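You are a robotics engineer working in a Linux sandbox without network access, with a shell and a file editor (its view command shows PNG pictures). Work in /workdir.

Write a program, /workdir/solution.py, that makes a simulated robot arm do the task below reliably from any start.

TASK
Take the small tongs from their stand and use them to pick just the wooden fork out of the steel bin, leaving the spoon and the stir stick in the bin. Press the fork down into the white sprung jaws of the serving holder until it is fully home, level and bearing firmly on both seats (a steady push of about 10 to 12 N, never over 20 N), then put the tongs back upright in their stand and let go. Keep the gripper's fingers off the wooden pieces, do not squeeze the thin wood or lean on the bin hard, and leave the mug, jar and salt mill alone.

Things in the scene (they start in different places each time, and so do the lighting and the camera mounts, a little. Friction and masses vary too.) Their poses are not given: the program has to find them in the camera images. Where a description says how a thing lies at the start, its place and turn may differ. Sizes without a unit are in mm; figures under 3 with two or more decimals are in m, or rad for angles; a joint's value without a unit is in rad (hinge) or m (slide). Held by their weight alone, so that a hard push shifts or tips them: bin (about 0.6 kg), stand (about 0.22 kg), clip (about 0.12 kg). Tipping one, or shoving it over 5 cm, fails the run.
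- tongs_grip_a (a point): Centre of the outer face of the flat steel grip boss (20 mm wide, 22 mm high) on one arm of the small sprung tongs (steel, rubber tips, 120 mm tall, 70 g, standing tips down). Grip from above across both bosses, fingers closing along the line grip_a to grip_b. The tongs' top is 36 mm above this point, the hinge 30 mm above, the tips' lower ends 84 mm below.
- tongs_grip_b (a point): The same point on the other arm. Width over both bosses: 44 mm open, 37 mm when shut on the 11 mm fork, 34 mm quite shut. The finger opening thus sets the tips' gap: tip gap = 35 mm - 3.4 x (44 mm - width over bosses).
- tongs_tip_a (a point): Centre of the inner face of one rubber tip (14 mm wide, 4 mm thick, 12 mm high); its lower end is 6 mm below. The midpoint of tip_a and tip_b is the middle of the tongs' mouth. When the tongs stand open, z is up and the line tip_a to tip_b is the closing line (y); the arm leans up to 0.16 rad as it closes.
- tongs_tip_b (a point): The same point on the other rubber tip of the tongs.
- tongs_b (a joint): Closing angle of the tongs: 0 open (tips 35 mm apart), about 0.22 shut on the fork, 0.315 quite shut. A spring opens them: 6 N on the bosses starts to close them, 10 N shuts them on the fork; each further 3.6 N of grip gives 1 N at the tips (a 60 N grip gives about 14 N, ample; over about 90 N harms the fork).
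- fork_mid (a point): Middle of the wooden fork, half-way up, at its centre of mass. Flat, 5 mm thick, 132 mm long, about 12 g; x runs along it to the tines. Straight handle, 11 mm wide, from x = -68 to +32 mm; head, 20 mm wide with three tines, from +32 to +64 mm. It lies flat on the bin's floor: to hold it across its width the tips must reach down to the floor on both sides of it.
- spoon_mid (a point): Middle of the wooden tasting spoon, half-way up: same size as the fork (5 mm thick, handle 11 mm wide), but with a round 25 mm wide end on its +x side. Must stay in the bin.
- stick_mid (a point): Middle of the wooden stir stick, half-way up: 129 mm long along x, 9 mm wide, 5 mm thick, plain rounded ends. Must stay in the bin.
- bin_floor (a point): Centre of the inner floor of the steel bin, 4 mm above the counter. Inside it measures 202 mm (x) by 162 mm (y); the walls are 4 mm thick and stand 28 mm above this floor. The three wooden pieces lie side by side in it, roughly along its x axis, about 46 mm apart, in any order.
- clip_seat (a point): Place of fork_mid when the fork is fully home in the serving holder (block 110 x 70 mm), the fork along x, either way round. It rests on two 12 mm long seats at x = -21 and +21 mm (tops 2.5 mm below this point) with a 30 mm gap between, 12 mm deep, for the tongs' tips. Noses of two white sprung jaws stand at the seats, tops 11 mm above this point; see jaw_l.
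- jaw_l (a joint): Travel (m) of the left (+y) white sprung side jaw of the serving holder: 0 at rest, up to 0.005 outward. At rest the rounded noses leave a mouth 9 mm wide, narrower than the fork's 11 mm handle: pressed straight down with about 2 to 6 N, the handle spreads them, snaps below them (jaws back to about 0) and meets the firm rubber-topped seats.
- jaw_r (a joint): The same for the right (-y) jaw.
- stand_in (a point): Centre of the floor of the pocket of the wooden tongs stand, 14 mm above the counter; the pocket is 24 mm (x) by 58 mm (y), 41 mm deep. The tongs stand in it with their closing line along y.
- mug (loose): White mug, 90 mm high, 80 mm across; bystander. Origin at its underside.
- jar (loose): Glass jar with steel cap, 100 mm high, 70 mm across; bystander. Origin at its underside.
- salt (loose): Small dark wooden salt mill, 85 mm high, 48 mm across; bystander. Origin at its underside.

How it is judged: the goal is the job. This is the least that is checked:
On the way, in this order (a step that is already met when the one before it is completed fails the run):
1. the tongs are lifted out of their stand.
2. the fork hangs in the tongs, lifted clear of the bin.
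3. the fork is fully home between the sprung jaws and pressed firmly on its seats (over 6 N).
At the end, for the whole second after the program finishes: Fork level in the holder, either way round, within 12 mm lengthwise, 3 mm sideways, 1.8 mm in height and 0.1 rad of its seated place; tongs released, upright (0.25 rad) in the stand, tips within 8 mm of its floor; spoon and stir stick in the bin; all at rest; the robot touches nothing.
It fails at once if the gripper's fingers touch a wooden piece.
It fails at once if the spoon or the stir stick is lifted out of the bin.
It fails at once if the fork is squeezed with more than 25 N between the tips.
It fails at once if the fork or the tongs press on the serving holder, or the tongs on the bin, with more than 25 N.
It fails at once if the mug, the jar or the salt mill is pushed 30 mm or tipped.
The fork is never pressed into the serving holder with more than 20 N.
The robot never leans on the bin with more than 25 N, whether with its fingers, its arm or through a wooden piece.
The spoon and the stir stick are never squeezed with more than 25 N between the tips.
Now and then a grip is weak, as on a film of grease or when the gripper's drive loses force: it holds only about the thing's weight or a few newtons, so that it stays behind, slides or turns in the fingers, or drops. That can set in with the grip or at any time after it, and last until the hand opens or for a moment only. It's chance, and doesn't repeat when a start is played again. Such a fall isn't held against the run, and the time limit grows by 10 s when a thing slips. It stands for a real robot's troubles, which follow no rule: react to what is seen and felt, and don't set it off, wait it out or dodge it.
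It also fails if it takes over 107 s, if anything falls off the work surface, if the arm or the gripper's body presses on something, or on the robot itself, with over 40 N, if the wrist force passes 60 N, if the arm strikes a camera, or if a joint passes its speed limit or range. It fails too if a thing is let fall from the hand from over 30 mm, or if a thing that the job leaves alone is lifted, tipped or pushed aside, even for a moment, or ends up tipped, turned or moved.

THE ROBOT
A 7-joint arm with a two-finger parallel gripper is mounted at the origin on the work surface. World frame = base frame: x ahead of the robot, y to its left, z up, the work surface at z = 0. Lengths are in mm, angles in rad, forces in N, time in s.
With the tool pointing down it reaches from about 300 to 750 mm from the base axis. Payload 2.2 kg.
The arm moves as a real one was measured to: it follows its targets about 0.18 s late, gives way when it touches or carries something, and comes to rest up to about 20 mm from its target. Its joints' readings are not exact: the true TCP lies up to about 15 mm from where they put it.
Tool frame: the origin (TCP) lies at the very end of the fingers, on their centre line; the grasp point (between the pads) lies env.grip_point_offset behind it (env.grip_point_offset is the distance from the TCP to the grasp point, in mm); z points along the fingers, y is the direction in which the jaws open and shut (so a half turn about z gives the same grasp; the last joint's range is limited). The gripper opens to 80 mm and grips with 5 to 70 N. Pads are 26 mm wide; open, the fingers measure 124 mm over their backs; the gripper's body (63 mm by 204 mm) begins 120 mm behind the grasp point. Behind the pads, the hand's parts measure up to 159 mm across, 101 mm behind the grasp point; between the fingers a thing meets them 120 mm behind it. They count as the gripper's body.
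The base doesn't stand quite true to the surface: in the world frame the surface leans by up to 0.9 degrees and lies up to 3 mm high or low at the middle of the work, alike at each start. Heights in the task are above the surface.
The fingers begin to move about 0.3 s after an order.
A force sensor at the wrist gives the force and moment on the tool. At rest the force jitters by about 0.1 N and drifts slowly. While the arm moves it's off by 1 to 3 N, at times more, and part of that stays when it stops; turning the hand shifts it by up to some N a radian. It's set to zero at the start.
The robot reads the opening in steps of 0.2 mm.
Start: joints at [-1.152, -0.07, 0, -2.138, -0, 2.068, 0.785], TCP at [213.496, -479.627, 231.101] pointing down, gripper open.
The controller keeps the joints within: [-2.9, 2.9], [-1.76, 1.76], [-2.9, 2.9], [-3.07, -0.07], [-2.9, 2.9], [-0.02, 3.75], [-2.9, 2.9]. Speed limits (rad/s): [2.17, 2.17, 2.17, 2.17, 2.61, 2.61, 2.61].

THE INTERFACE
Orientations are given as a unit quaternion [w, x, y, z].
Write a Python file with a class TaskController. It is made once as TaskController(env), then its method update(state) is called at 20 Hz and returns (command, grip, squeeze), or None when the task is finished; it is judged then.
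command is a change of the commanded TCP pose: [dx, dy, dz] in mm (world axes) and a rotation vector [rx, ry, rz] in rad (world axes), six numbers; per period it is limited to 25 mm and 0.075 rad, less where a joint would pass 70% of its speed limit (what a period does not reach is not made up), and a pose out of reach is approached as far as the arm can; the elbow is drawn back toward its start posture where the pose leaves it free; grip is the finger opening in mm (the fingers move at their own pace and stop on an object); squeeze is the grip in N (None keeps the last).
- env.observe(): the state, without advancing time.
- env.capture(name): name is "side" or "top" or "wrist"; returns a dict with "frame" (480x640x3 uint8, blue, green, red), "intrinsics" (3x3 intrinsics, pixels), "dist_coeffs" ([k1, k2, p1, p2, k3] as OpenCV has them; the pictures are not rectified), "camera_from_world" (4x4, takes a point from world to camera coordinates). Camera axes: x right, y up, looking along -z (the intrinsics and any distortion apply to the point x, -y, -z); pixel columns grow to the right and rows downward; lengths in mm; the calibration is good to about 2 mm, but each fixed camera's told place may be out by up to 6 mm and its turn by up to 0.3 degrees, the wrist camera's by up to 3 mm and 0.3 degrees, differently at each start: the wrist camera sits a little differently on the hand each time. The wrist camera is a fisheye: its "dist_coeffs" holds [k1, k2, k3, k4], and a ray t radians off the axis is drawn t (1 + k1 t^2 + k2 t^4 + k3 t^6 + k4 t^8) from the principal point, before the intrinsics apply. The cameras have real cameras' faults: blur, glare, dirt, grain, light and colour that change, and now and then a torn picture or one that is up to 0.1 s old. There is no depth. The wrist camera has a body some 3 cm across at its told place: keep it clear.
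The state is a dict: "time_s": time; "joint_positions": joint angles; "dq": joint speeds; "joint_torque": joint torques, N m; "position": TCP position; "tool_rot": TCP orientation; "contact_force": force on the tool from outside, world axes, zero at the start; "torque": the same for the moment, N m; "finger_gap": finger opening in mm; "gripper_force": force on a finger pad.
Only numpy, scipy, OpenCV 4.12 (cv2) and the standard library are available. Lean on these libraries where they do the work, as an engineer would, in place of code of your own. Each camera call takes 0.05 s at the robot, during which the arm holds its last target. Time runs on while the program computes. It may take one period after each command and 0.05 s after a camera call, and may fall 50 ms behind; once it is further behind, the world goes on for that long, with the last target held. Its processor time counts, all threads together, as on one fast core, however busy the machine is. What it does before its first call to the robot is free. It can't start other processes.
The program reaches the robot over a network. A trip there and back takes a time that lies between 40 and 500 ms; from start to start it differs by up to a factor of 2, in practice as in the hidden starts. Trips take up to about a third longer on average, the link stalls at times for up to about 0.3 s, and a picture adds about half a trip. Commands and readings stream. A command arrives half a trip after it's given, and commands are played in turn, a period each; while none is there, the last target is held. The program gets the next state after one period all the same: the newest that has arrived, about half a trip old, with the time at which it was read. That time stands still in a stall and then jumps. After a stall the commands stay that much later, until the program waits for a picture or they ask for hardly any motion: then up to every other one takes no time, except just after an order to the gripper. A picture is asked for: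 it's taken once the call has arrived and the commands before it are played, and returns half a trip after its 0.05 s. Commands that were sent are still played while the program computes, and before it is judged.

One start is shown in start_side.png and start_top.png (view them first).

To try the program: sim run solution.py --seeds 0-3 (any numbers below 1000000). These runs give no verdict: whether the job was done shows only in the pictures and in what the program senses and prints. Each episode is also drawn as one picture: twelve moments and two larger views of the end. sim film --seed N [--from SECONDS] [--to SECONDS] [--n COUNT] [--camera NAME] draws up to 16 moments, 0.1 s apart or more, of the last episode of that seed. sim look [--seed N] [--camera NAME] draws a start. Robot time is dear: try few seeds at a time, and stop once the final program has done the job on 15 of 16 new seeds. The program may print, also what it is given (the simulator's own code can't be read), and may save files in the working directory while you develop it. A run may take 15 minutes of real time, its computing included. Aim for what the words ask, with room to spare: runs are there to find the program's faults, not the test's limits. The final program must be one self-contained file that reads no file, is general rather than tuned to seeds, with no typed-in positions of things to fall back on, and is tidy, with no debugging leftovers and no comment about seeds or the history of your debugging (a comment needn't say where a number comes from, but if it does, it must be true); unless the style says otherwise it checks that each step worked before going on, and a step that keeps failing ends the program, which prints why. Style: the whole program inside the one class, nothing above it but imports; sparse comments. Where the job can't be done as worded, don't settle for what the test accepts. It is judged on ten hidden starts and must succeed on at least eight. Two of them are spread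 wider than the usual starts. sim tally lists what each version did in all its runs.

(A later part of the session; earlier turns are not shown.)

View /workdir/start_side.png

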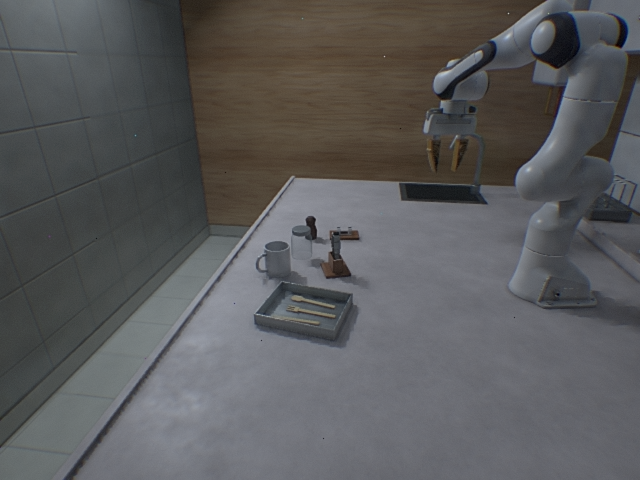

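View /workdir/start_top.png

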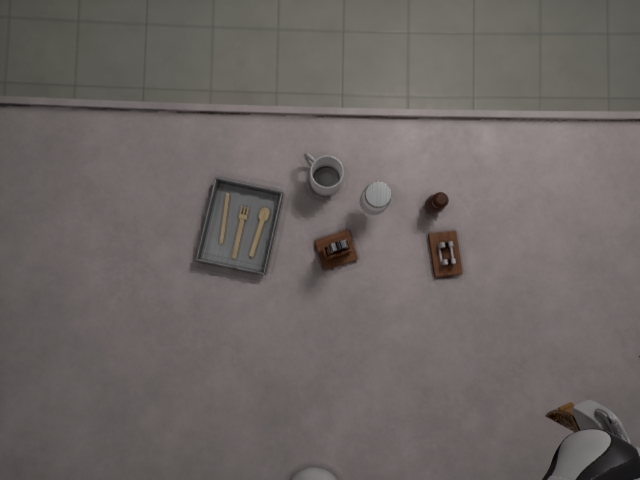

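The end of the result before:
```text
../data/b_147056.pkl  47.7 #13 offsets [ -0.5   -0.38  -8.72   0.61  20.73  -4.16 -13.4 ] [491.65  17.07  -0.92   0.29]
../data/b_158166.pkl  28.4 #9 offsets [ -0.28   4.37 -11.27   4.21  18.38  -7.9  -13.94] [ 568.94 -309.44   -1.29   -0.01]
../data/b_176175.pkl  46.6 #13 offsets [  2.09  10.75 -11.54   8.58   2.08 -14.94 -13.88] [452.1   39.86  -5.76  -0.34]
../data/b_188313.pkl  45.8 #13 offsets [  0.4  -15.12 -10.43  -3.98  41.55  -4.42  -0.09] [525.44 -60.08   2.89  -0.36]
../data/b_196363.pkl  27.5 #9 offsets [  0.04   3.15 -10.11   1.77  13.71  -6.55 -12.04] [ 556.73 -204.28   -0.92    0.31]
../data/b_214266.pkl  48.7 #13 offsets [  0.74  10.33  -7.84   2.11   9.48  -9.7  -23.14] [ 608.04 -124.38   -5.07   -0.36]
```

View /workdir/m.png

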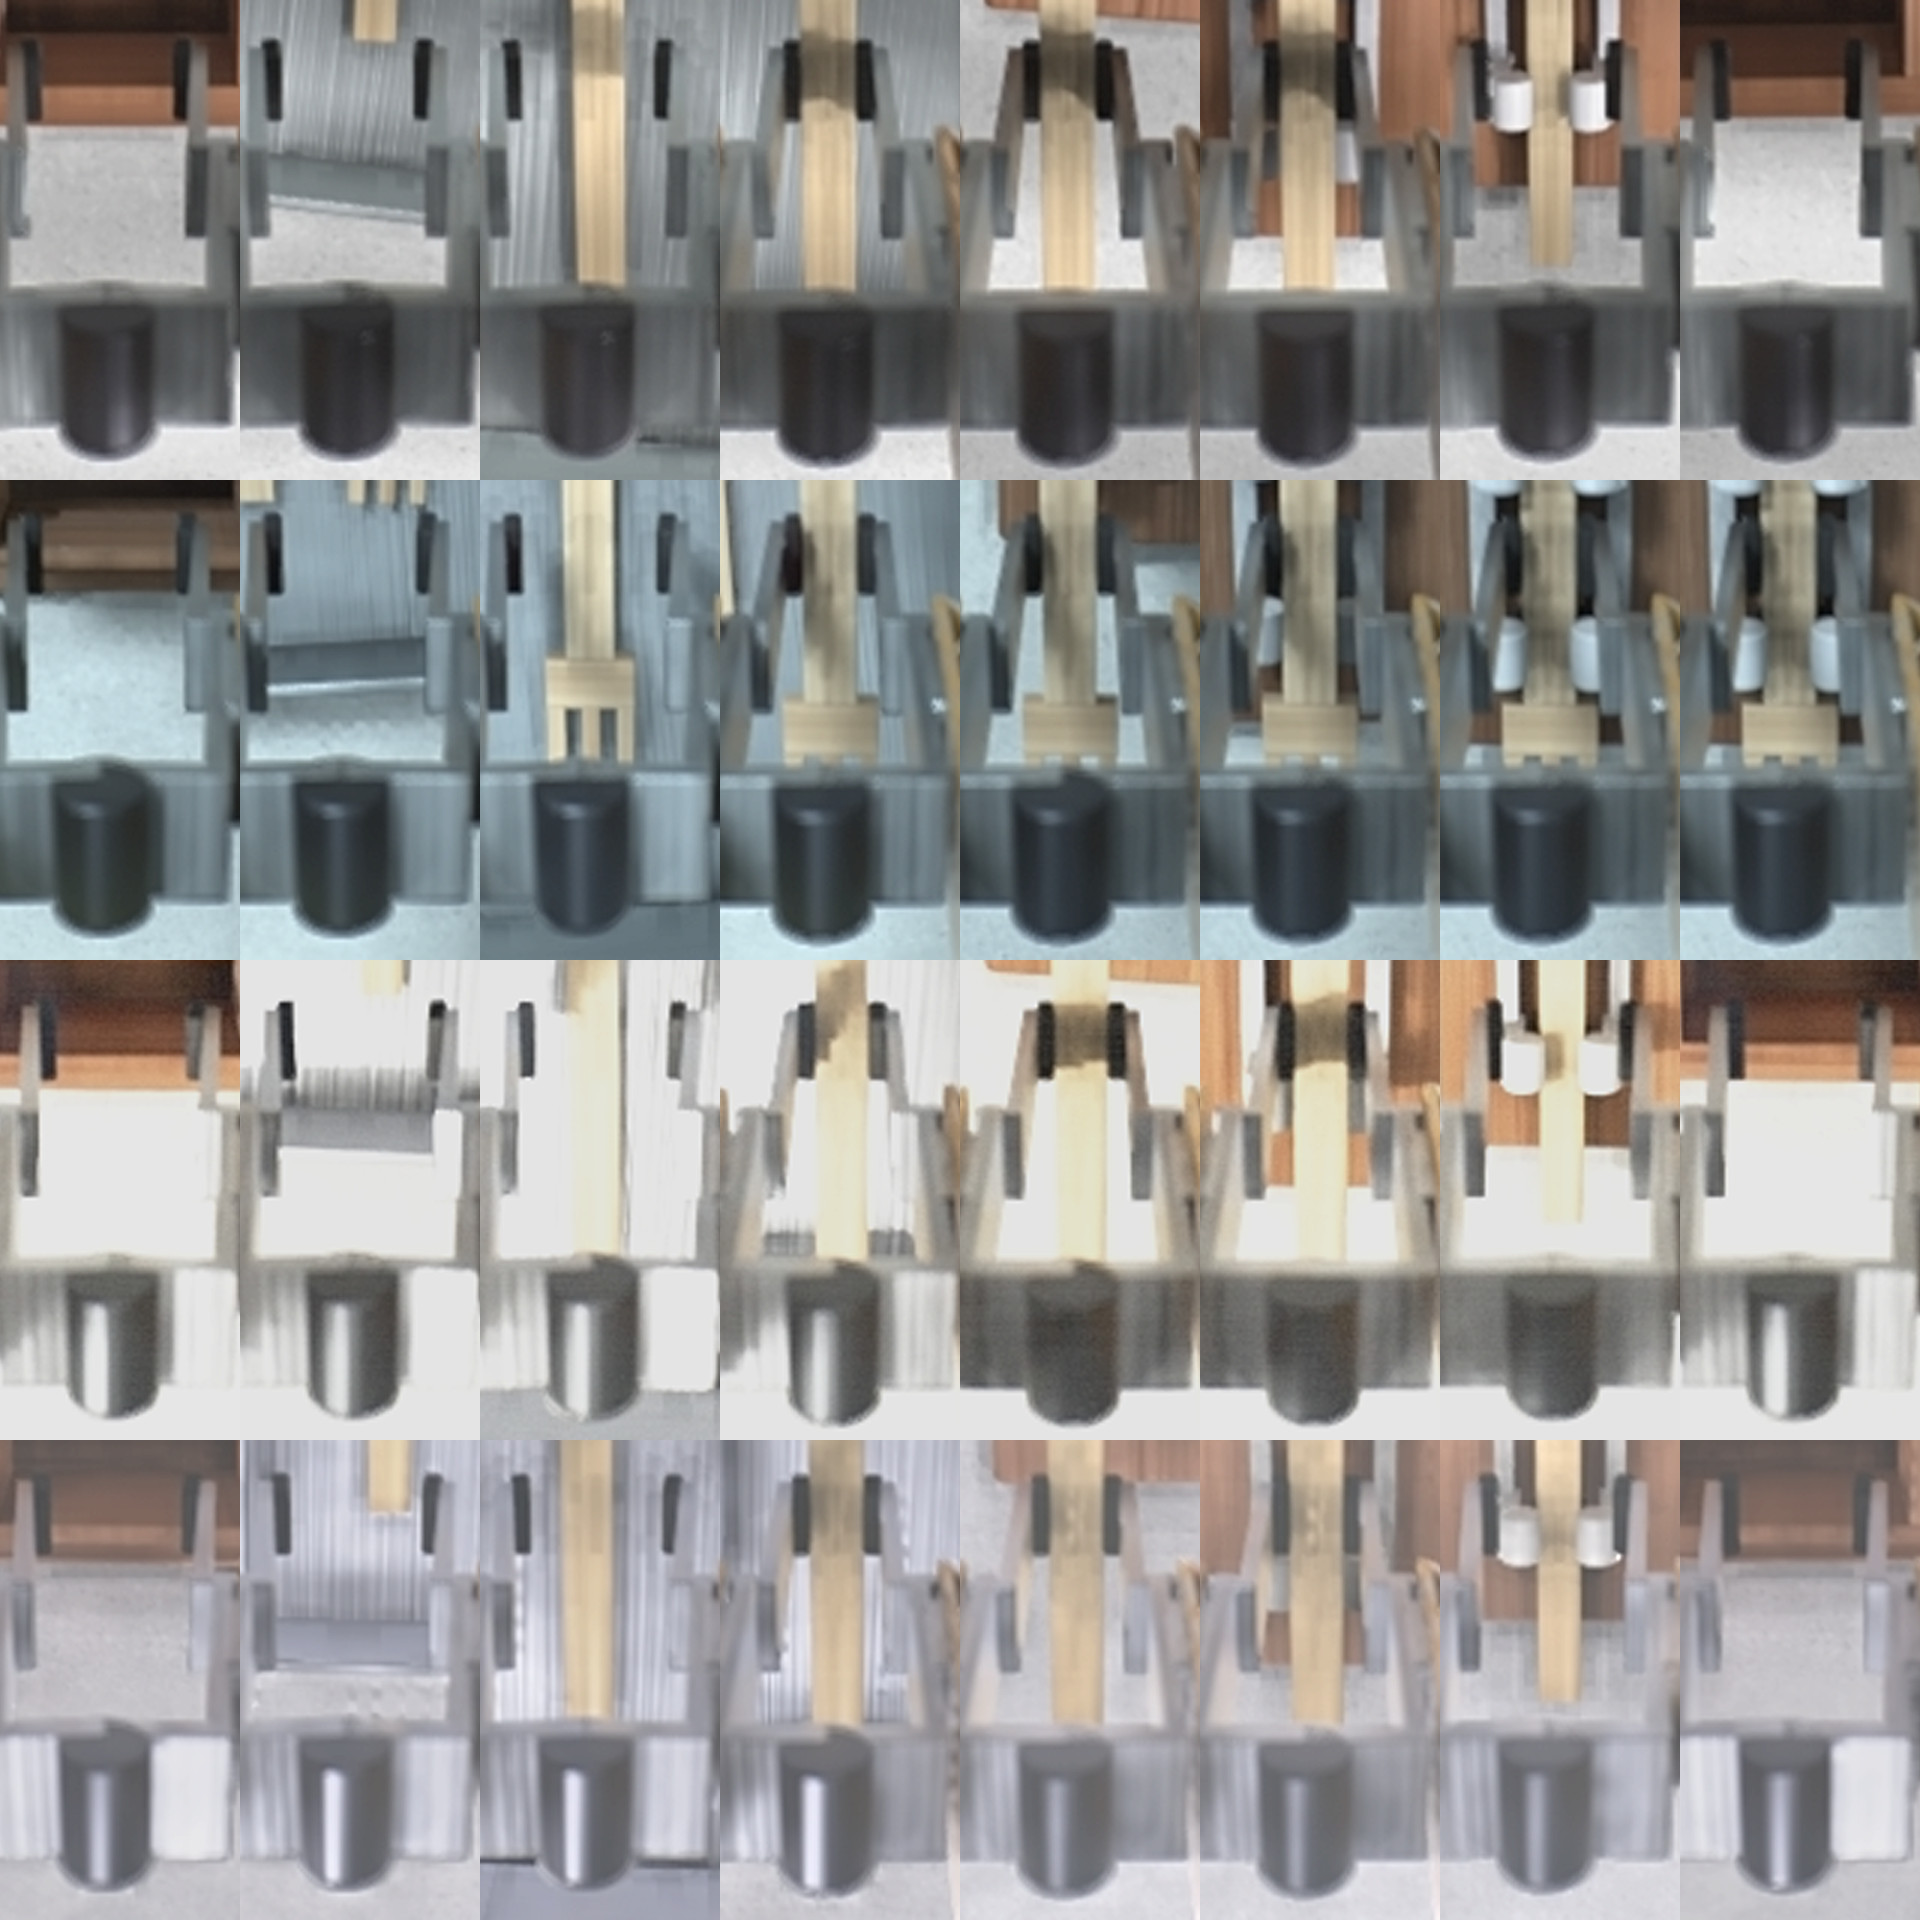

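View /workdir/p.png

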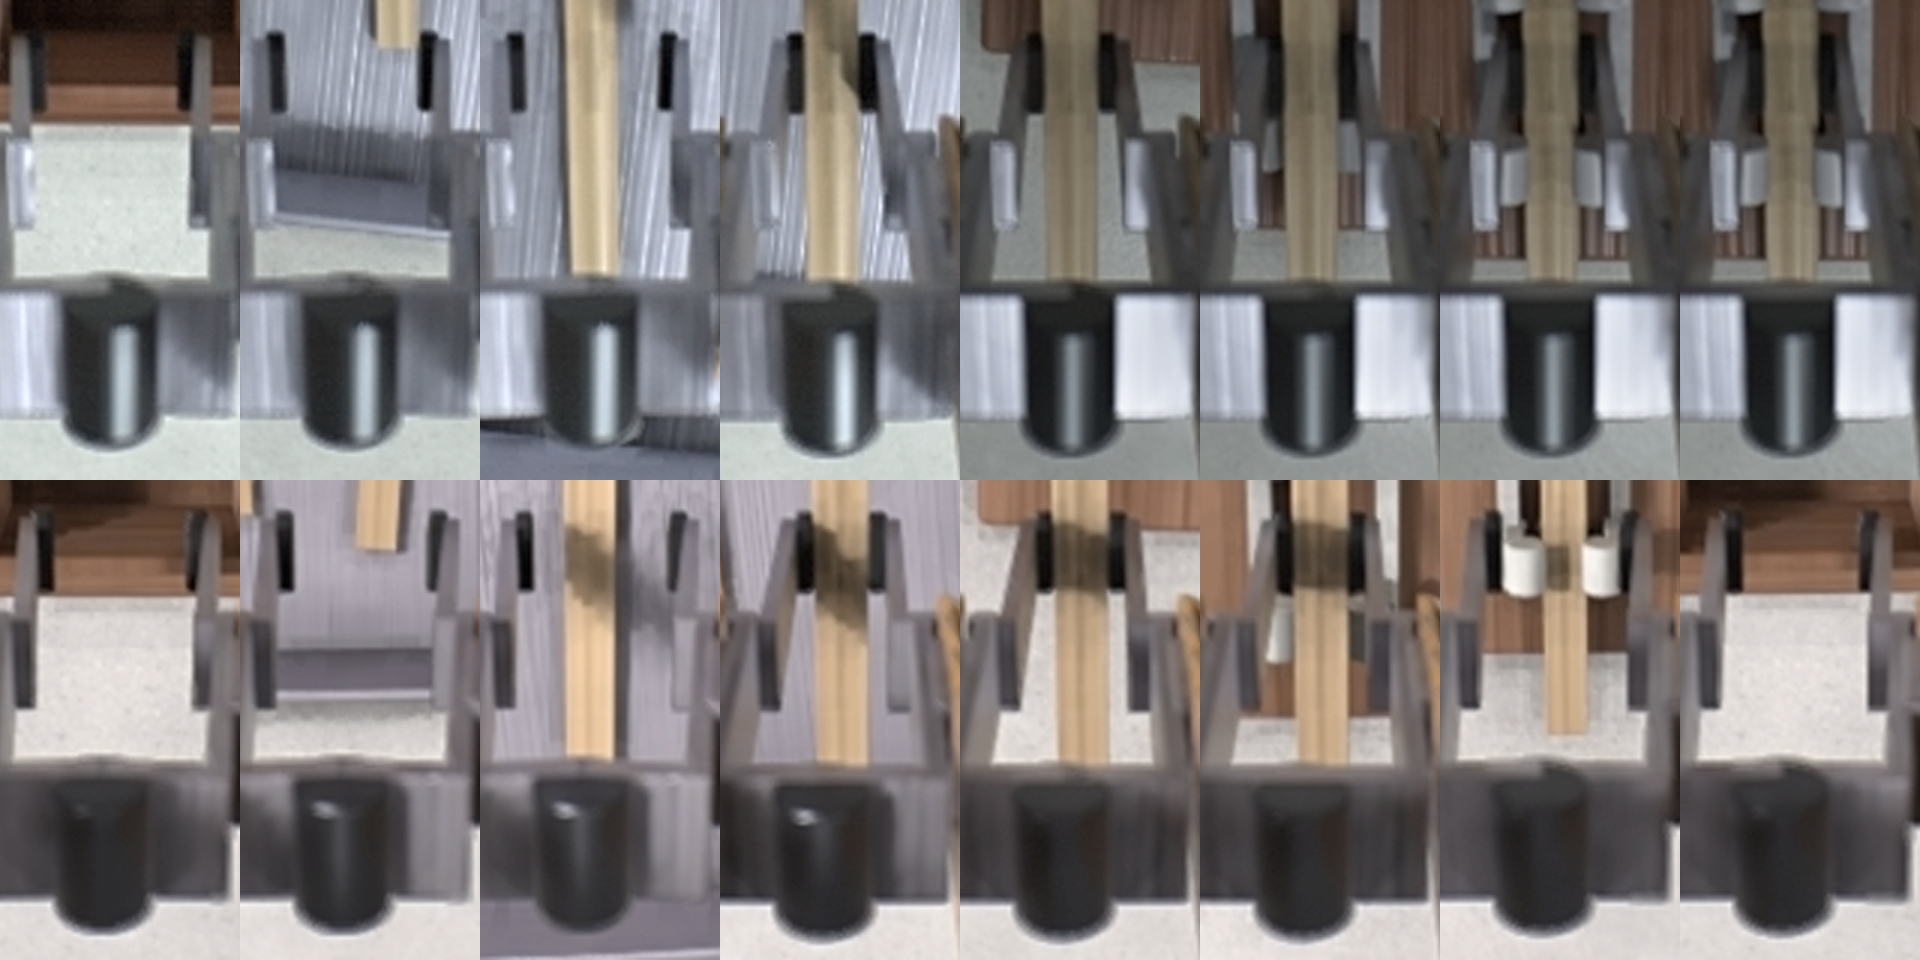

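```bash
cd /workdir; cp solution.py dev/v2.py; python3 - <<'E'
src=open('solution.py').read()
def rep(a,b,new):
    global src
    i=src.index(a);j=src.index(b,i) if b else len(src);src=src[:i]+new+src[j:]
def sub(a,b):
    global src
    assert src.count(a)==1,a
    src=src.replace(a,b)
sub('''    OPEN, HOLD, LET_GO, SHUT = 80.0, 41.0, 39.8, 28.0
    SQUEEZE, PRESS = 60.0, 11.0
    CLEAR = 78.0  # height at which the tips pass over the stand and the bin
''','''    HINGE, TIPS = (0, 0, -31), (0, 0, 79)  # in the tongs' frame: from the bosses toward the tips
    OPEN, EASE, HOLD, LET_GO, SHUT = 80.0, 42.2, 41.0, 39.8, 26.0
    GENTLE, FIRM, PRESS = 18.0, 60.0, 11.0
    CLEAR, HIGH = 78.0, 118.0  # heights that clear the stand, and the bystanders too
''')
sub("        self.grip = self.OPEN\n        self.offsets","        self.grip, self.squeeze = self.OPEN, self.GENTLE\n        self.offsets")
sub('''        self.seated = False
''','''        self.stage = "lying"  # of the fork; then "in holder", then "home"
        self.fork_strayed = False
        self.regrip = False
        self.alarm = 0
''')
sub('''            next(self.plan)
''','''            trouble = self.watch()
            if trouble:
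                self.plan.throw(self.Setback(trouble))
            else:
                next(self.plan)
''')
sub("self.grip, self.SQUEEZE","self.grip, self.squeeze")
rep('    def run(self)','    # ---- What the hand','''    def run(self):
        try:
            self.calibrate_mount()
            yield from self.survey()
            for attempt in range(6):
                try:
                    if attempt:
                        yield from self.recover()
                    yield from self.do_job()
                    print("Done: the fork is home and the tongs stand in their stand.")
                    return
                except self.Setback as reason:
                    print(f"At {self.state['time_s']:.0f} s {reason}.")
                    self.note("SETBACK", reason)
            raise self.Failure("the setbacks keep coming")
        except self.Failure as reason:
            print(f"Stopped: {reason}.")
            self.note("FAIL", reason)

    def do_job(self):
        if self.stage != "home" and self.tongs is None:
            yield from self.take_tongs()
        if self.stage == "lying":
            yield from self.pick_fork()
        if self.stage == "lying":
            yield from self.seat_fork()
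        if self.stage == "in holder":
            yield from self.press_from_above()
        if self.tongs is None:
            yield from self.take_tongs()
        yield from self.return_tongs()

    def recover(self):
        """Frees the tongs and stands them in their stand, so that they can be gripped afresh."""
        supported = self.touching
        self.stop()
        yield from self.unload()
        yield from self.wait(0.3)
        if self.tongs is not None and self.hand_empty():
            self.tongs = None
        if self.fork is not None:
            if self.tongs is not None and self.pinching() and not supported:
                yield from self.rise(self.HIGH - self.height("fork"))
                yield from self.hover("fork", self.HIGH, tolerance=None)
                yield from self.hover("fork", 20, tolerance=3)
                yield from self.touch("fork", 0)
            self.places["fork"] = self.carried_place() * [1, 1, 0, 1]
            self.fork, self.fork_strayed = None, True
        if self.tongs is None:
            yield from self.order(self.OPEN)
            yield from self.rise(180 - self.height("stand"))
            return
        if self.grip == self.SHUT:
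            yield from self.order(self.LET_GO)
        yield from self.rise(self.CLEAR + 8 - self.height("stand"), 90)
        yield from self.return_tongs()

    def survey(self):
        """Rough places; for the fork, any of the wooden pieces will do."""
        for camera in ("top", "top", "wrist"):
            if camera == "wrist":
                yield from self.move((np.array([450.0, 0, 420]), Rotation.from_euler("x", np.pi)), 300)
                yield from self.settle(10)
            view = self.picture(camera)
            scores = []
            for name in ("holder", "stand", "fork"):
                place, score = next(self.search(view, name, [525, 0, 0, 0], (270, 520), 3.0, np.pi))
                self.note(camera, name, place, score)
                self.places[name] = place
                scores.append(score)
                self.cover(view, self.placed(np.array(list(product((-40, 40), (-25, 25), [0]))), place))
            if min(scores) > 0.55:
                return
        raise self.Failure("cannot find the holder, the stand and the wooden pieces")

    def take_tongs(self):
        height = self.POCKET_FLOOR + self.BOSS_TO_TIPS - self.env.grip_point_offset
        if not self.sightings:
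            yield from self.find("stand", 180, 50, speed=350)
        yield from self.hover("stand", 155, tolerance=None)
        yield from self.hover("stand", 108, tolerance=3)
        shift = self.standing_tongs((yield from self.locate("stand")))
        if shift is None:
            raise self.Failure("the tongs are not standing in their stand")
        yield from self.hover("stand", height, shift * [0.75, 0.9], tolerance=1.2)
        self.squeeze = self.GENTLE
        yield from self.order(self.HOLD)
        if self.state["gripper_force"] < 4:
            raise self.Setback("the fingers got no hold on the tongs")
        self.tongs = np.zeros(5)
        yield from self.rise(25, 90)
        yield from self.settle(10)
        if not self.seen_in_place(self.picture()):
            yield from self.touch("stand", self.POCKET_FLOOR, slow=15)
            self.tongs = None
            raise self.Setback("the tongs slid in the fingers as they were lifted")
        yield from self.rise(self.CLEAR - self.height("stand"), 110)
        yield from self.wait(0.15)

    def pick_fork(self):
        view = yield from self.find("fork", self.HIGH if self.fork_strayed else self.CLEAR, 130)
        self.check_tongs(view, fresh=True)
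        if self.in_holder(self.places["fork"]):
            self.stage = "in holder"
            return
        yield from self.hover("fork", 55, tolerance=None)
        yield from self.hover("fork", 18, tolerance=2.5)
        self.check_tongs((yield from self.locate("fork")))
        yield from self.hover("fork", 11, tolerance=1.5)
        height = yield from self.touch("fork", 0)
        self.note("floor", height)
        if height is None or height > 9:
            raise self.Setback("the tips did not find the floor beside the fork")
        self.grip, self.squeeze = self.SHUT, self.GENTLE
        yield from self.bear(1.5, 0.4)
        self.squeeze = self.FIRM
        for _ in range(40):
            yield from self.bear(1.5, self.DT)
            if self.state["gripper_force"] > 0.9 * self.FIRM:
                break
        else:
            raise self.Setback("the grip stayed weak")
        self.note("shut", self.state["finger_gap"], self.state["gripper_force"], self.mouth())
        if not self.pinching():
            raise self.Setback("the tongs did not shut on the fork")
        self.carry(self.places["fork"])
        self.fork[2] = self.tips()[2]
        yield from self.rise(self.HIGH, 150)
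        yield from self.settle(10)
        self.check_fork(self.picture())

    def seat_fork(self):
        view = yield from self.find("holder", self.HIGH, 50)
        self.check_fork(view)
        yield from self.hover("holder", self.CLEAR, tolerance=None)
        yield from self.hover("holder", self.SEAT + 25, tolerance=2)
        self.check_fork((yield from self.locate("holder")))
        yield from self.hover("holder", self.SEAT + 18, tolerance=1)
        yield from self.press(self.SEAT, 18)
        self.fork = None
        yield from self.leave_holder()

    def press_from_above(self):
        """For a fork that was left in the holder unpressed: pushes on it with the shut tips."""
        view = yield from self.find("holder", self.CLEAR, 50)
        self.check_tongs(view, fresh=True)
        self.grip, self.squeeze = self.SHUT, self.FIRM
        yield from self.hover("holder", self.SEAT + 30, tolerance=2)
        self.check_tongs((yield from self.locate("holder")))
        yield from self.hover("holder", self.SEAT + 23, tolerance=1)
        yield from self.press(self.SEAT + 5, 18)
        yield from self.leave_holder()

    def press(self, home, slow):
        """Pushes the fork through the jaws and holds it steadily on its seats."""
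        height = yield from self.touch("holder", home, slow)
        self.note("noses", height)
        if height is None:
            raise self.Setback("the push met no resistance")
        steady, lowest = 0, home - 9
        for _ in range(round(8 / self.DT)):
            height, force = self.height("holder"), self.force[2]
            if force > 8:
                lowest = max(lowest, height - 3)
            if height < lowest:
                raise self.Setback("the grip gave way under the push")
            rate = np.clip(1.4 * (self.PRESS - force), -30, 4 if height > home + 4 else 7)
            self.push = min(self.push + rate * self.DT, 17)
            steady = steady + 1 if abs(force - self.PRESS) < 1 else 0
            if steady * self.DT >= 1.2:
                self.note("seat", height)
                if height > home + 7:
                    raise self.Setback("the fork does not pass the jaws")
                yield from self.unload()
                return
            yield
        raise self.Setback("the push did not come to bear")

    def leave_holder(self):
        self.stage = "in holder"
        yield from self.order(self.LET_GO)
        yield from self.rise(self.CLEAR - self.height("holder"), 110)
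        yield from self.settle(10)
        for _ in range(2):
            view = self.picture()
            self.places["holder"][[0, 1, 3]] = self.refine(view, "holder", self.places["holder"], 0.5)[0][[0, 1, 3]]
            place, share = max((self.refine(view, "fork", self.places["holder"] + [0, 0, self.SEAT, turn], 1.0)
                                for turn in (0, np.pi)), key=lambda result: result[1])
            self.note("seated", self.placed(place[:3] - self.places["holder"][:3], [0, 0, 0, -self.places["holder"][3]]), share)
            if share > 0.35 and self.in_holder(place):
                self.stage = "home"
                return
            yield
        self.stage, self.fork_strayed, self.places["fork"] = "lying", True, self.places["holder"].copy()
        raise self.Setback("the fork is not seen in the holder")

    def in_holder(self, place):
        holder = self.places["holder"]
        x, y, _ = self.placed(place[:3] - holder[:3], [0, 0, 0, -holder[3]])
        return abs(x) < 10 and abs(y) < 3 and abs(self.half_turn(place[3] - holder[3])) < 0.08

    def return_tongs(self):
        yield from self.hover("stand", self.CLEAR + 8, (-30, 0), tolerance=6)
        self.follow_tongs((yield from self.locate("stand")))
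        yield from self.hover("stand", self.POCKET_RIM + 14, tolerance=2)
        self.grip = self.EASE
        height = yield from self.touch("stand", self.POCKET_FLOOR)
        self.note("pocket", height)
        if height is not None and height > self.POCKET_FLOOR + 20:
            raise self.Setback("the tongs caught on the stand's rim")
        yield from self.unload()
        self.tongs = None
        yield from self.order(self.OPEN)
        yield from self.rise(125 - self.height("stand"), 150)
        yield from self.settle(10)
        if self.standing_tongs((yield from self.locate("stand"))) is None:
            raise self.Failure("the tongs are not standing in their stand")
        if self.stage == "home":
            yield from self.rise(40, 150)
            yield from self.wait(0.4)

''')
sub('''        if self.tongs is None:
            yield from self.take_tongs()
        yield from self.return_tongs()
''','''        if self.tongs is not None:
            yield from self.return_tongs()
        elif self.standing_tongs((yield from self.look_at_stand())) is None:
            raise self.Failure("the tongs are not standing in their stand")
''')
sub('''    def take_tongs(self):''','''    def look_at_stand(self):
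        yield from self.hover("stand", 155, tolerance=None)
        yield from self.hover("stand", 108, tolerance=3)
        return (yield from self.locate("stand"))

    def take_tongs(self):''')
sub('''        yield from self.hover("stand", 155, tolerance=None)
        yield from self.hover("stand", 108, tolerance=3)
        shift = self.standing_tongs((yield from self.locate("stand")))''','''        shift = self.standing_tongs((yield from self.look_at_stand()))''')
sub('''    def tongs_frame(''','''    def hand_empty(self):
        return self.state["gripper_force"] < 0.3 and self.state["finger_gap"] < self.grip + 0.8

    def pinching(self):
        return 5 < self.mouth() < 17

    def watch(self):
        """Says what the fingers have lost, if anything."""
        trouble = None
        if self.tongs is not None and self.hand_empty():
            trouble = "the tongs left the fingers"
        elif self.fork is not None and not self.pinching():
            trouble = "the tongs lost their hold on the fork"
        self.alarm = self.alarm + 1 if trouble else 0
        return trouble if self.alarm == 4 else None

    def tongs_frame(''')
rep('    def work_frame','    def height','''    def tips(self):
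        origin, turn = self.tongs_frame(self.tongs)
        return origin + turn.apply([0, 0, self.BOSS_TO_TIPS])

    def work_frame(self):
        """What is being steered, in the tool frame: the TCP, the tips' ends or the fork."""
        if self.tongs is None:
            return np.zeros(3), Rotation.identity()
        if self.fork is None:
            return self.tips(), Rotation.from_rotvec([0, self.tongs[4], 0])
        x, y, z, yaw = self.fork
        along = (x + self.tips()[0]) / 2 - 1.5 * np.cos(yaw)  # the head well clear of the jaws
        return np.array([along, y - np.tan(yaw) * (along - x), z]), Rotation.from_euler("z", -self.half_turn(yaw))

''')
rep('    def check_tongs','    # ---- Motion','''    def seen_in_place(self, view):
        """Whether the hinge of freshly lifted tongs is where the grip should have it."""
        shift = self.spot_held(view, self.HINGE, 20)
        self.note("lifted", shift)
        return shift is None or shift[0] < 6

    def follow_tongs(self, view, fresh=False):
        """Updates the tongs' pose in the hand; returns how far they seem to have moved."""
        parts = np.array([self.HINGE, self.TIPS], float)
        shifts = [self.spot_held(view, part, reach) for part, reach in ((self.HINGE, 20), (self.TIPS, 28))]
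        self.note("spots", *shifts)
        shifts = np.array([np.zeros(3) if shift is None else np.r_[shift, 0] for shift in shifts])

        def pixels(tongs, extra=0):
            origin, turn = self.tongs_frame(tongs)
            return self.project(view, self.pose[0] + self.pose[1].apply(origin + turn.apply(parts) + extra)).ravel()

        # Along the line of sight a shift and a slide look alike: a fresh grip is rather off centre.
        spread = np.array([2, 2, 1, 0.03, 0.1] if fresh else [0.3, 2, 10, 0.03, 0.2])
        seen = pixels(self.tongs, shifts)
        change = least_squares(lambda x: np.r_[2 * (pixels(self.tongs + x * spread) - seen), x], np.zeros(5)).x
        self.tongs = self.tongs + change * spread
        self.note("tongs", self.tongs[:3], self.tongs[3:] * 57.3)
        return np.abs(shifts[:, 0]).max()

    def check_tongs(self, view, fresh=False):
        moved = self.follow_tongs(view, fresh)
        if (abs(self.tongs[0]) > 5.5 or abs(self.tongs[4]) > 0.3) if fresh else moved > 3.5:
            raise self.Setback("the tongs have slipped in the fingers")

    def check_fork(self, view):
        tips = self.tips()
        self.follow_tongs(view)
        if np.linalg.norm(self.tips() - tips) > 3.5:
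            self.fork[:3] += self.tips() - tips
            raise self.Setback("the tongs have slipped in the fingers")
        place, share = self.refine(view, "fork", self.carried_place(), 0.05)
        self.note("carried", self.fork[:3], self.fork[3] * 57.3, share)
        if share > 0.35:
            self.carry(place)

''')
rep('    def settle','    def hover','''    def settle(self, tolerance):
        """Waits for the pose; across the fingers' closing line it may be off by more."""
        yield from self.wait(0.4)
        for _ in range(50):
            error = self.between(self.pose, self.ref)
            offset = self.pose[1].inv().apply(error[:3]) * [0.55, 1, 0.45]
            speed = np.linalg.norm(self.J[:3] @ self.state["dq"])
            if np.linalg.norm(offset) < tolerance and np.linalg.norm(error[3:]) < 0.01 * tolerance and speed < 8:
                return
            yield

''')
rep('    def rise','    def order','''    def rise(self, distance, speed=250):
        goal = self.pose[0][2] + distance
        self.touching, self.push = False, 0.0
        yield from self.move((np.r_[self.ref[0][:2], max(goal, self.ref[0][2])], self.ref[1]), speed)

    def stop(self):
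        self.ref = np.r_[self.ref[0][:2], self.pose[0][2]], self.ref[1]
        self.trail.extend([self.ref] * self.LAG)

''')
sub('''                self.ref = np.r_[self.ref[0][:2], self.pose[0][2]], self.ref[1]
                self.trail.extend([self.ref] * self.LAG)
                self.push = 1.5''','''                self.stop()
                self.push = 1.5''')
sub('''    def unload(self):
        self.ref = np.r_[self.ref[0][:2], self.pose[0][2]], self.ref[1]
''','''    def unload(self):
        self.stop()
''')
sub("while left > -11:","while left > -15:")
sub('''        self.bias = np.clip(self.bias + 1.3 * self.DT * np.clip(error, -limit, limit), -5 * limit, 5 * limit)
''','''        if not self.push:
            self.bias = np.clip(self.bias + 1.3 * self.DT * np.clip(error, -limit, limit), -5 * limit, 5 * limit)
''')
rep('    def best_start','    def fit','''    def contrast(self, view, image, edges, soft):
        """Mean contrast across each set of edges, single points counting for at most `soft`."""
        pixels, out = self.normals(view, edges)
        drop = self.sample(image, pixels - 1.5 * out) - self.sample(image, pixels + 1.5 * out)
        return soft * np.tanh(drop / soft).mean(axis=1)

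''')
sub('''self.best_start(view, image, model, starts),
                                np.zeros(3)''','''start, np.zeros(3)''')
sub('''        shift, share = self.fit(view, image, model, start''','''        start = starts[self.contrast(view, image, model(starts[:, None, None]), 0.1).argmax()]
        shift, share = self.fit(view, image, model, start''')
rep('    def tongs_edges','    def identify','''    def dark_edges(self, part):
        """Outline of the hinge or of the rubber tips seen from the front, in the tongs' frame."""
        if part == self.HINGE:
            arc = [(-9.7, 5.8 * np.sin(a), -30 - 5.8 * np.cos(a)) for a in np.linspace(0, np.pi / 2, 3)]
            right = [arc[:2], arc[1:], ((-10, 5.8, -30), (8, 5.8, -31)), ((10, 5, -31), (10, 0, -31))]
        else:
            y = self.mouth() / 2
            right = [((7, y + 4, 84), (7, y - 0.5, 84)), ((7, y, 84), (-7, y, 78)),
                     ((-7, y - 0.5, 73), (-7, y + 3.5, 73)), ((-7, y + 3, 73), (7, y + 4, 82))]
        right = np.array(right)
        return self.edge_points(np.vstack([right, right[:, ::-1] * [1, -1, 1]]), 3.0)

    def spot(self, view, edges, axes, reach, least):
        """Shift along two axes at which a dark, colourless part is seen, or None; no shift is favoured."""
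        image = -np.log(view.light + 0.08) - 0.7 * np.maximum(view.brown, 0) / (view.light + 0.08)
        shifts = np.array(list(product(*(np.arange(-r, r + 0.1, 0.5) for r in reach))))
        scores = self.contrast(view, image, edges + (shifts @ axes)[:, None, None], 0.5)
        best = (scores * (1 + 0.25 * np.exp(-(shifts[:, 0] / 4) ** 2))).argmax()
        self.note("fit", view, edges[:, 0] + shifts[best] @ axes)
        self.note("spot", shifts[best], scores[best], scores[np.abs(shifts[:, 0] - shifts[best, 0]) > 5].max())
        return shifts[best] if scores[best] > least else None

    def spot_held(self, view, part, reach):
        origin, turn = self.tongs_frame(self.tongs)
        axes = self.pose[1].as_matrix().T
        edges = (self.dark_edges(part) @ turn.as_matrix().T + origin) @ axes + self.pose[0]
        return self.spot(view, edges, axes[:2], (reach, 4), 0.08)

    def standing_tongs(self, view):
        """How far the tongs' hinge is from the stand's middle, in the stand's axes, or None."""
        place = np.r_[self.places["stand"][:3], self.half_turn(self.places["stand"][3])]
        edges = self.dark_edges(self.HINGE) * [1, -1, -1] + (self.POCKET_FLOOR + self.BOSS_TO_TIPS) * self.UP
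        axes = self.placed(np.eye(3), place * [0, 0, 0, 1])[:2]
        return self.spot(view, self.placed(edges, place), axes, (24, 13), 0.08)

''')
sub("        view.past_fingers = view.clear.copy()\n","")
sub("        self.regrip = False\n","")
sub("> 0.15:\n","> 0.08:\n")
sub("likeness > 0.04","likeness > 0.01")
sub("max(spoon, stick, 0.5)","max(spoon, stick, 0.6)")
sub('''            place = self.identify(view, name, self.places[name], reach, 0.3)
            if place is not None:
''','''            strayed = name == "fork" and self.fork_strayed
            place = self.identify(view, name, self.places[name], reach, np.pi if strayed else 0.35)
            if place is not None:
                if name != "stand":
                    self.sightings = [sighting for sighting in self.sightings if sighting[0] != name]
''')
open('solution.py','w').write(src)
E
cd dev; cat > t2.py <<'E'
from off import *
s=T();ims=[]
class Q(T):
    def note(s,*a):
        if a[0]=='spot': s.out.append('%5.1f %4.1f %.2f/%.2f'%(*a[1],a[2],a[3]))
        if a[0]=='tongs': s.out.append(str(np.r_[a[1],a[2]].round(1)))
s=Q()
for f in sorted(glob.glob('../data/%s*'%sys.argv[1])):
    log,pics,notes=pickle.load(open(f,'rb'));print(f);tg=None
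    for i,c in enumerate(pics):
        if i<3: continue
        s.out=[];v=s.load(c);t=time.process_time()
        if s.tongs is None:
            if any(('#%d offsets'%i) in n for n in notes):
                p,sh=s.refine(v,'stand',s.places['stand']);s.places['stand'][:2]=p[:2]
            s.standing_tongs(v);tg=None
        else:
            if tg is not None:s.tongs=tg
            s.follow_tongs(v,tg is None);tg=s.tongs
        print(i,' | '.join(s.out),'%.2f'%(time.process_time()-t))
E
python3 t2.py b_
```

```text
../data/b_147056.pkl
3  -1.0  4.0 0.33/0.14 0.19
4  -2.5  1.0 0.33/0.13 |  -1.5 -1.5 0.36/0.18 | [-2.   0.3 -0.3  1.3  0.5] 0.06
5   0.5  1.5 0.32/0.13 |   1.5  2.0 0.44/0.21 | [-2.   1.9  1.1  1.   1.2] 0.06
6  -1.0 -2.0 0.28/0.13 |  -1.5 -2.0 0.43/0.22 | [-2.  -0.  -0.9  1.   0.6] 0.07
7  -0.5  0.0 0.33/0.14 |   0.0  0.0 0.44/0.24 | [-2.  -0.  -1.6  1.   0.8] 0.06
8  -0.5  0.5 0.34/0.14 |  -0.5  0.0 0.44/0.19 | [-2.1  0.4 -2.5  1.3  0.7] 0.06
9   0.0  1.0 0.35/0.15 |   0.0  1.5 0.42/0.28 | [-2.1  1.5 -2.5  1.   0.7] 0.06
10   0.5 -1.0 0.35/0.14 |   0.0 -1.0 0.34/0.38 | [-2.   0.5 -1.8  1.   0.5] 0.06
11   0.5  0.0 0.32/0.14 |   1.0  0.0 0.44/0.22 | [-2.   0.5 -0.7  1.   0.9] 0.06
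12   1.0 -1.0 0.33/0.13 |   0.5 -1.0 0.39/0.18 | [-2.  -0.6  0.9  1.   0.9] 0.06
13  -0.5  7.5 0.38/0.18 0.15
../data/b_158166.pkl
3  -3.0  3.0 0.35/0.23 0.14
4  -3.5  0.0 0.29/0.14 |  -1.5 -1.0 0.33/0.19 | [-2.7 -0.3 -0.4  0.5  1. ] 0.08
5  -1.5 -1.0 0.36/0.17 |  -1.0 -1.5 0.40/0.21 | [-2.7 -1.3 -2.9  0.8  0.9] 0.07
6   1.0  1.0 0.30/0.16 |   1.0  1.5 0.39/0.21 | [-2.7 -0.3 -1.   0.5  1.1] 0.14
7  -1.0  0.0 0.34/0.16 |   0.0 -0.5 0.41/0.21 | [-2.7 -0.4 -2.3  0.8  1.5] 0.06
8   0.5 -1.0 0.30/0.13 |   0.5  0.0 0.40/0.23 | [-2.7 -1.1 -1.4  0.3  1.6] 0.06
9   0.0  1.0 0.32/0.14 |  -0.5  0.5 0.37/0.29 | [-2.7 -0.2 -1.7  0.5  1.3] 0.06
10   0.0  0.0 0.33/0.15 |  -4.5  0.0 0.37/0.31 | [-2.7 -0.2 -4.   0.5 -1.4] 0.06
11   0.5  0.5 0.33/0.14 |   0.5  0.0 0.38/0.33 | [-2.7  0.2 -3.1  0.8 -1.2] 0.06
../data/b_176175.pkl
3  -2.5  1.0 0.34/0.18 0.15
4  -3.0  0.0 0.31/0.14 |  -0.5  0.0 0.24/0.17 | [-2.1  0.  -0.3  0.   1.3] 0.08
5  -0.5 -0.5 0.34/0.18 |  -1.0 -0.5 0.36/0.22 | [-2.1 -0.5 -1.5  0.   0.8] 0.08
6   0.0  1.5 0.29/0.17 |  -1.0  1.5 0.32/0.15 | [-2.1  1.  -2.   0.   0.2] 0.08
7  -0.5 -1.0 0.31/0.17 |   1.0 -1.0 0.38/0.17 | [-2.1  0.  -2.1  0.   1. ] 0.07
8   0.0 -0.5 0.26/0.10 |   0.0 -0.5 0.42/0.22 | [-2.1 -0.5 -2.1  0.   1. ] 0.06
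9   0.0  0.5 0.28/0.10 |   0.0  0.5 0.41/0.30 | [-2.1  0.  -2.1  0.   1. ] 0.06
10   0.0  0.0 0.29/0.11 |  -3.0  0.0 0.38/0.35 | [-2.1  0.1 -3.6  0.  -0.8] 0.06
11   1.0  0.0 0.24/0.09 |   3.5  0.0 0.40/0.23 | [-2.1  0.  -0.5  0.   1. ] 0.06
12  -0.5 -0.5 0.31/0.14 |  -0.5 -0.5 0.31/0.15 | [-2.1 -0.5 -1.4  0.   0.8] 0.05
13  -3.0 -5.5 0.38/0.18 0.13
../data/b_188313.pkl
3  -2.5  2.5 0.31/0.19 0.14
4  -1.5 -0.5 0.29/0.18 |   0.0 -0.5 0.23/0.14 | [-1.  -0.5 -0.1  0.   0.8] 0.08
5  -0.5  1.5 0.24/0.12 |   0.0  1.0 0.33/0.16 | [-1.   0.9 -0.8  0.3  0.9] 0.08
6   0.0 -0.5 0.21/0.13 |  -0.5 -0.5 0.33/0.16 | [-1.   0.4 -1.1  0.3  0.6] 0.08
7  -1.0 -1.0 0.21/0.12 |   0.0 -0.5 0.37/0.16 | [-1.  -0.4 -2.4  0.   0.9] 0.06
8  -0.5  1.0 0.23/0.10 |  -1.0  1.0 0.34/0.18 | [-1.   0.6 -3.5  0.   0.5] 0.06
9   0.5  0.0 0.23/0.09 |   0.5 -0.5 0.30/0.24 | [-1.   0.4 -2.6  0.3  0.6] 0.06
10   0.0 -0.5 0.23/0.11 |   0.5 -0.5 0.27/0.26 | [-1.  -0.1 -2.4  0.3  0.9] 0.06
11   1.0  0.0 0.23/0.11 |   1.0  0.0 0.32/0.20 | [-1.  -0.1 -0.5  0.3  1.2] 0.05
12   0.0 -2.0 0.30/0.19 |  -1.0 -2.0 0.25/0.16 | [-1.  -2.1 -1.   0.3  0.6] 0.05
13  -1.5  6.0 0.31/0.14 0.14
../data/b_196363.pkl
3  -2.5  3.0 0.40/0.22 0.14
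4  -2.5  0.5 0.37/0.20 |   0.0 -1.5 0.33/0.18 | [-1.7 -0.1 -0.2  1.   1.3] 0.07
5   0.0  1.0 0.39/0.19 |  -0.5  1.0 0.43/0.22 | [-1.7  0.9 -0.5  1.   1. ] 0.06
6  -0.5 -0.5 0.31/0.20 |  -0.5  0.0 0.43/0.21 | [-1.7  0.6 -1.4  0.8  0.8] 0.06
7  -1.0 -0.5 0.35/0.19 |   0.0 -0.5 0.47/0.20 | [-1.7  0.1 -2.7  0.8  1.2] 0.06
8   1.5 -1.5 0.41/0.26 |   1.0 -1.5 0.44/0.25 | [-1.7 -1.4 -0.2  0.8  1.3] 0.06
9  -1.0  1.5 0.42/0.25 |  -1.0  1.0 0.42/0.32 | [-1.7 -0.  -2.1  1.   1. ] 0.06
10   0.0  0.0 0.43/0.26 |   0.0  0.5 0.36/0.33 | [-1.7  0.1 -2.1  0.8  1. ] 0.06
11   0.5  0.5 0.43/0.25 |   0.5  0.0 0.38/0.32 | [-1.7  0.5 -1.2  1.   1.1] 0.06
../data/b_214266.pkl
3  -2.0  2.0 0.31/0.15 0.11
4  -3.5 -1.0 0.29/0.11 |  -1.5  0.0 0.34/0.17 | [-2.7 -0.7 -0.4 -0.5  1. ] 0.11
5  -1.0 -2.5 0.31/0.13 |   0.0 -2.5 0.41/0.20 | [-2.7 -3.1 -1.7 -0.5  1.3] 0.06
6   0.0  2.5 0.24/0.13 |  -0.5  2.5 0.38/0.20 | [-2.7 -0.7 -1.9 -0.5  1. ] 0.07
7   0.0  0.0 0.28/0.12 |   0.5  0.0 0.43/0.23 | [-2.7 -0.7 -1.7 -0.5  1.3] 0.05
8  -1.0  0.5 0.29/0.11 |  -1.0  1.5 0.44/0.23 | [-2.7  0.2 -3.5 -1.   1. ] 0.05
9   1.0 -0.5 0.29/0.11 |   1.0 -1.5 0.41/0.30 | [-2.7 -0.7 -1.7 -0.5  1.3] 0.06
10   0.0  0.5 0.27/0.11 |   0.0  0.5 0.36/0.38 | [-2.7 -0.2 -1.7 -0.5  1.3] 0.05
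11   0.5  0.0 0.27/0.11 |   0.0  0.0 0.42/0.24 | [-2.7 -0.2 -1.  -0.5  1.1] 0.05
12   0.5 -1.0 0.26/0.10 |   0.0 -0.5 0.38/0.18 | [-2.7 -1.1 -0.4 -0.8  1. ] 0.06
13  -1.0 -4.0 0.39/0.18 0.11
```

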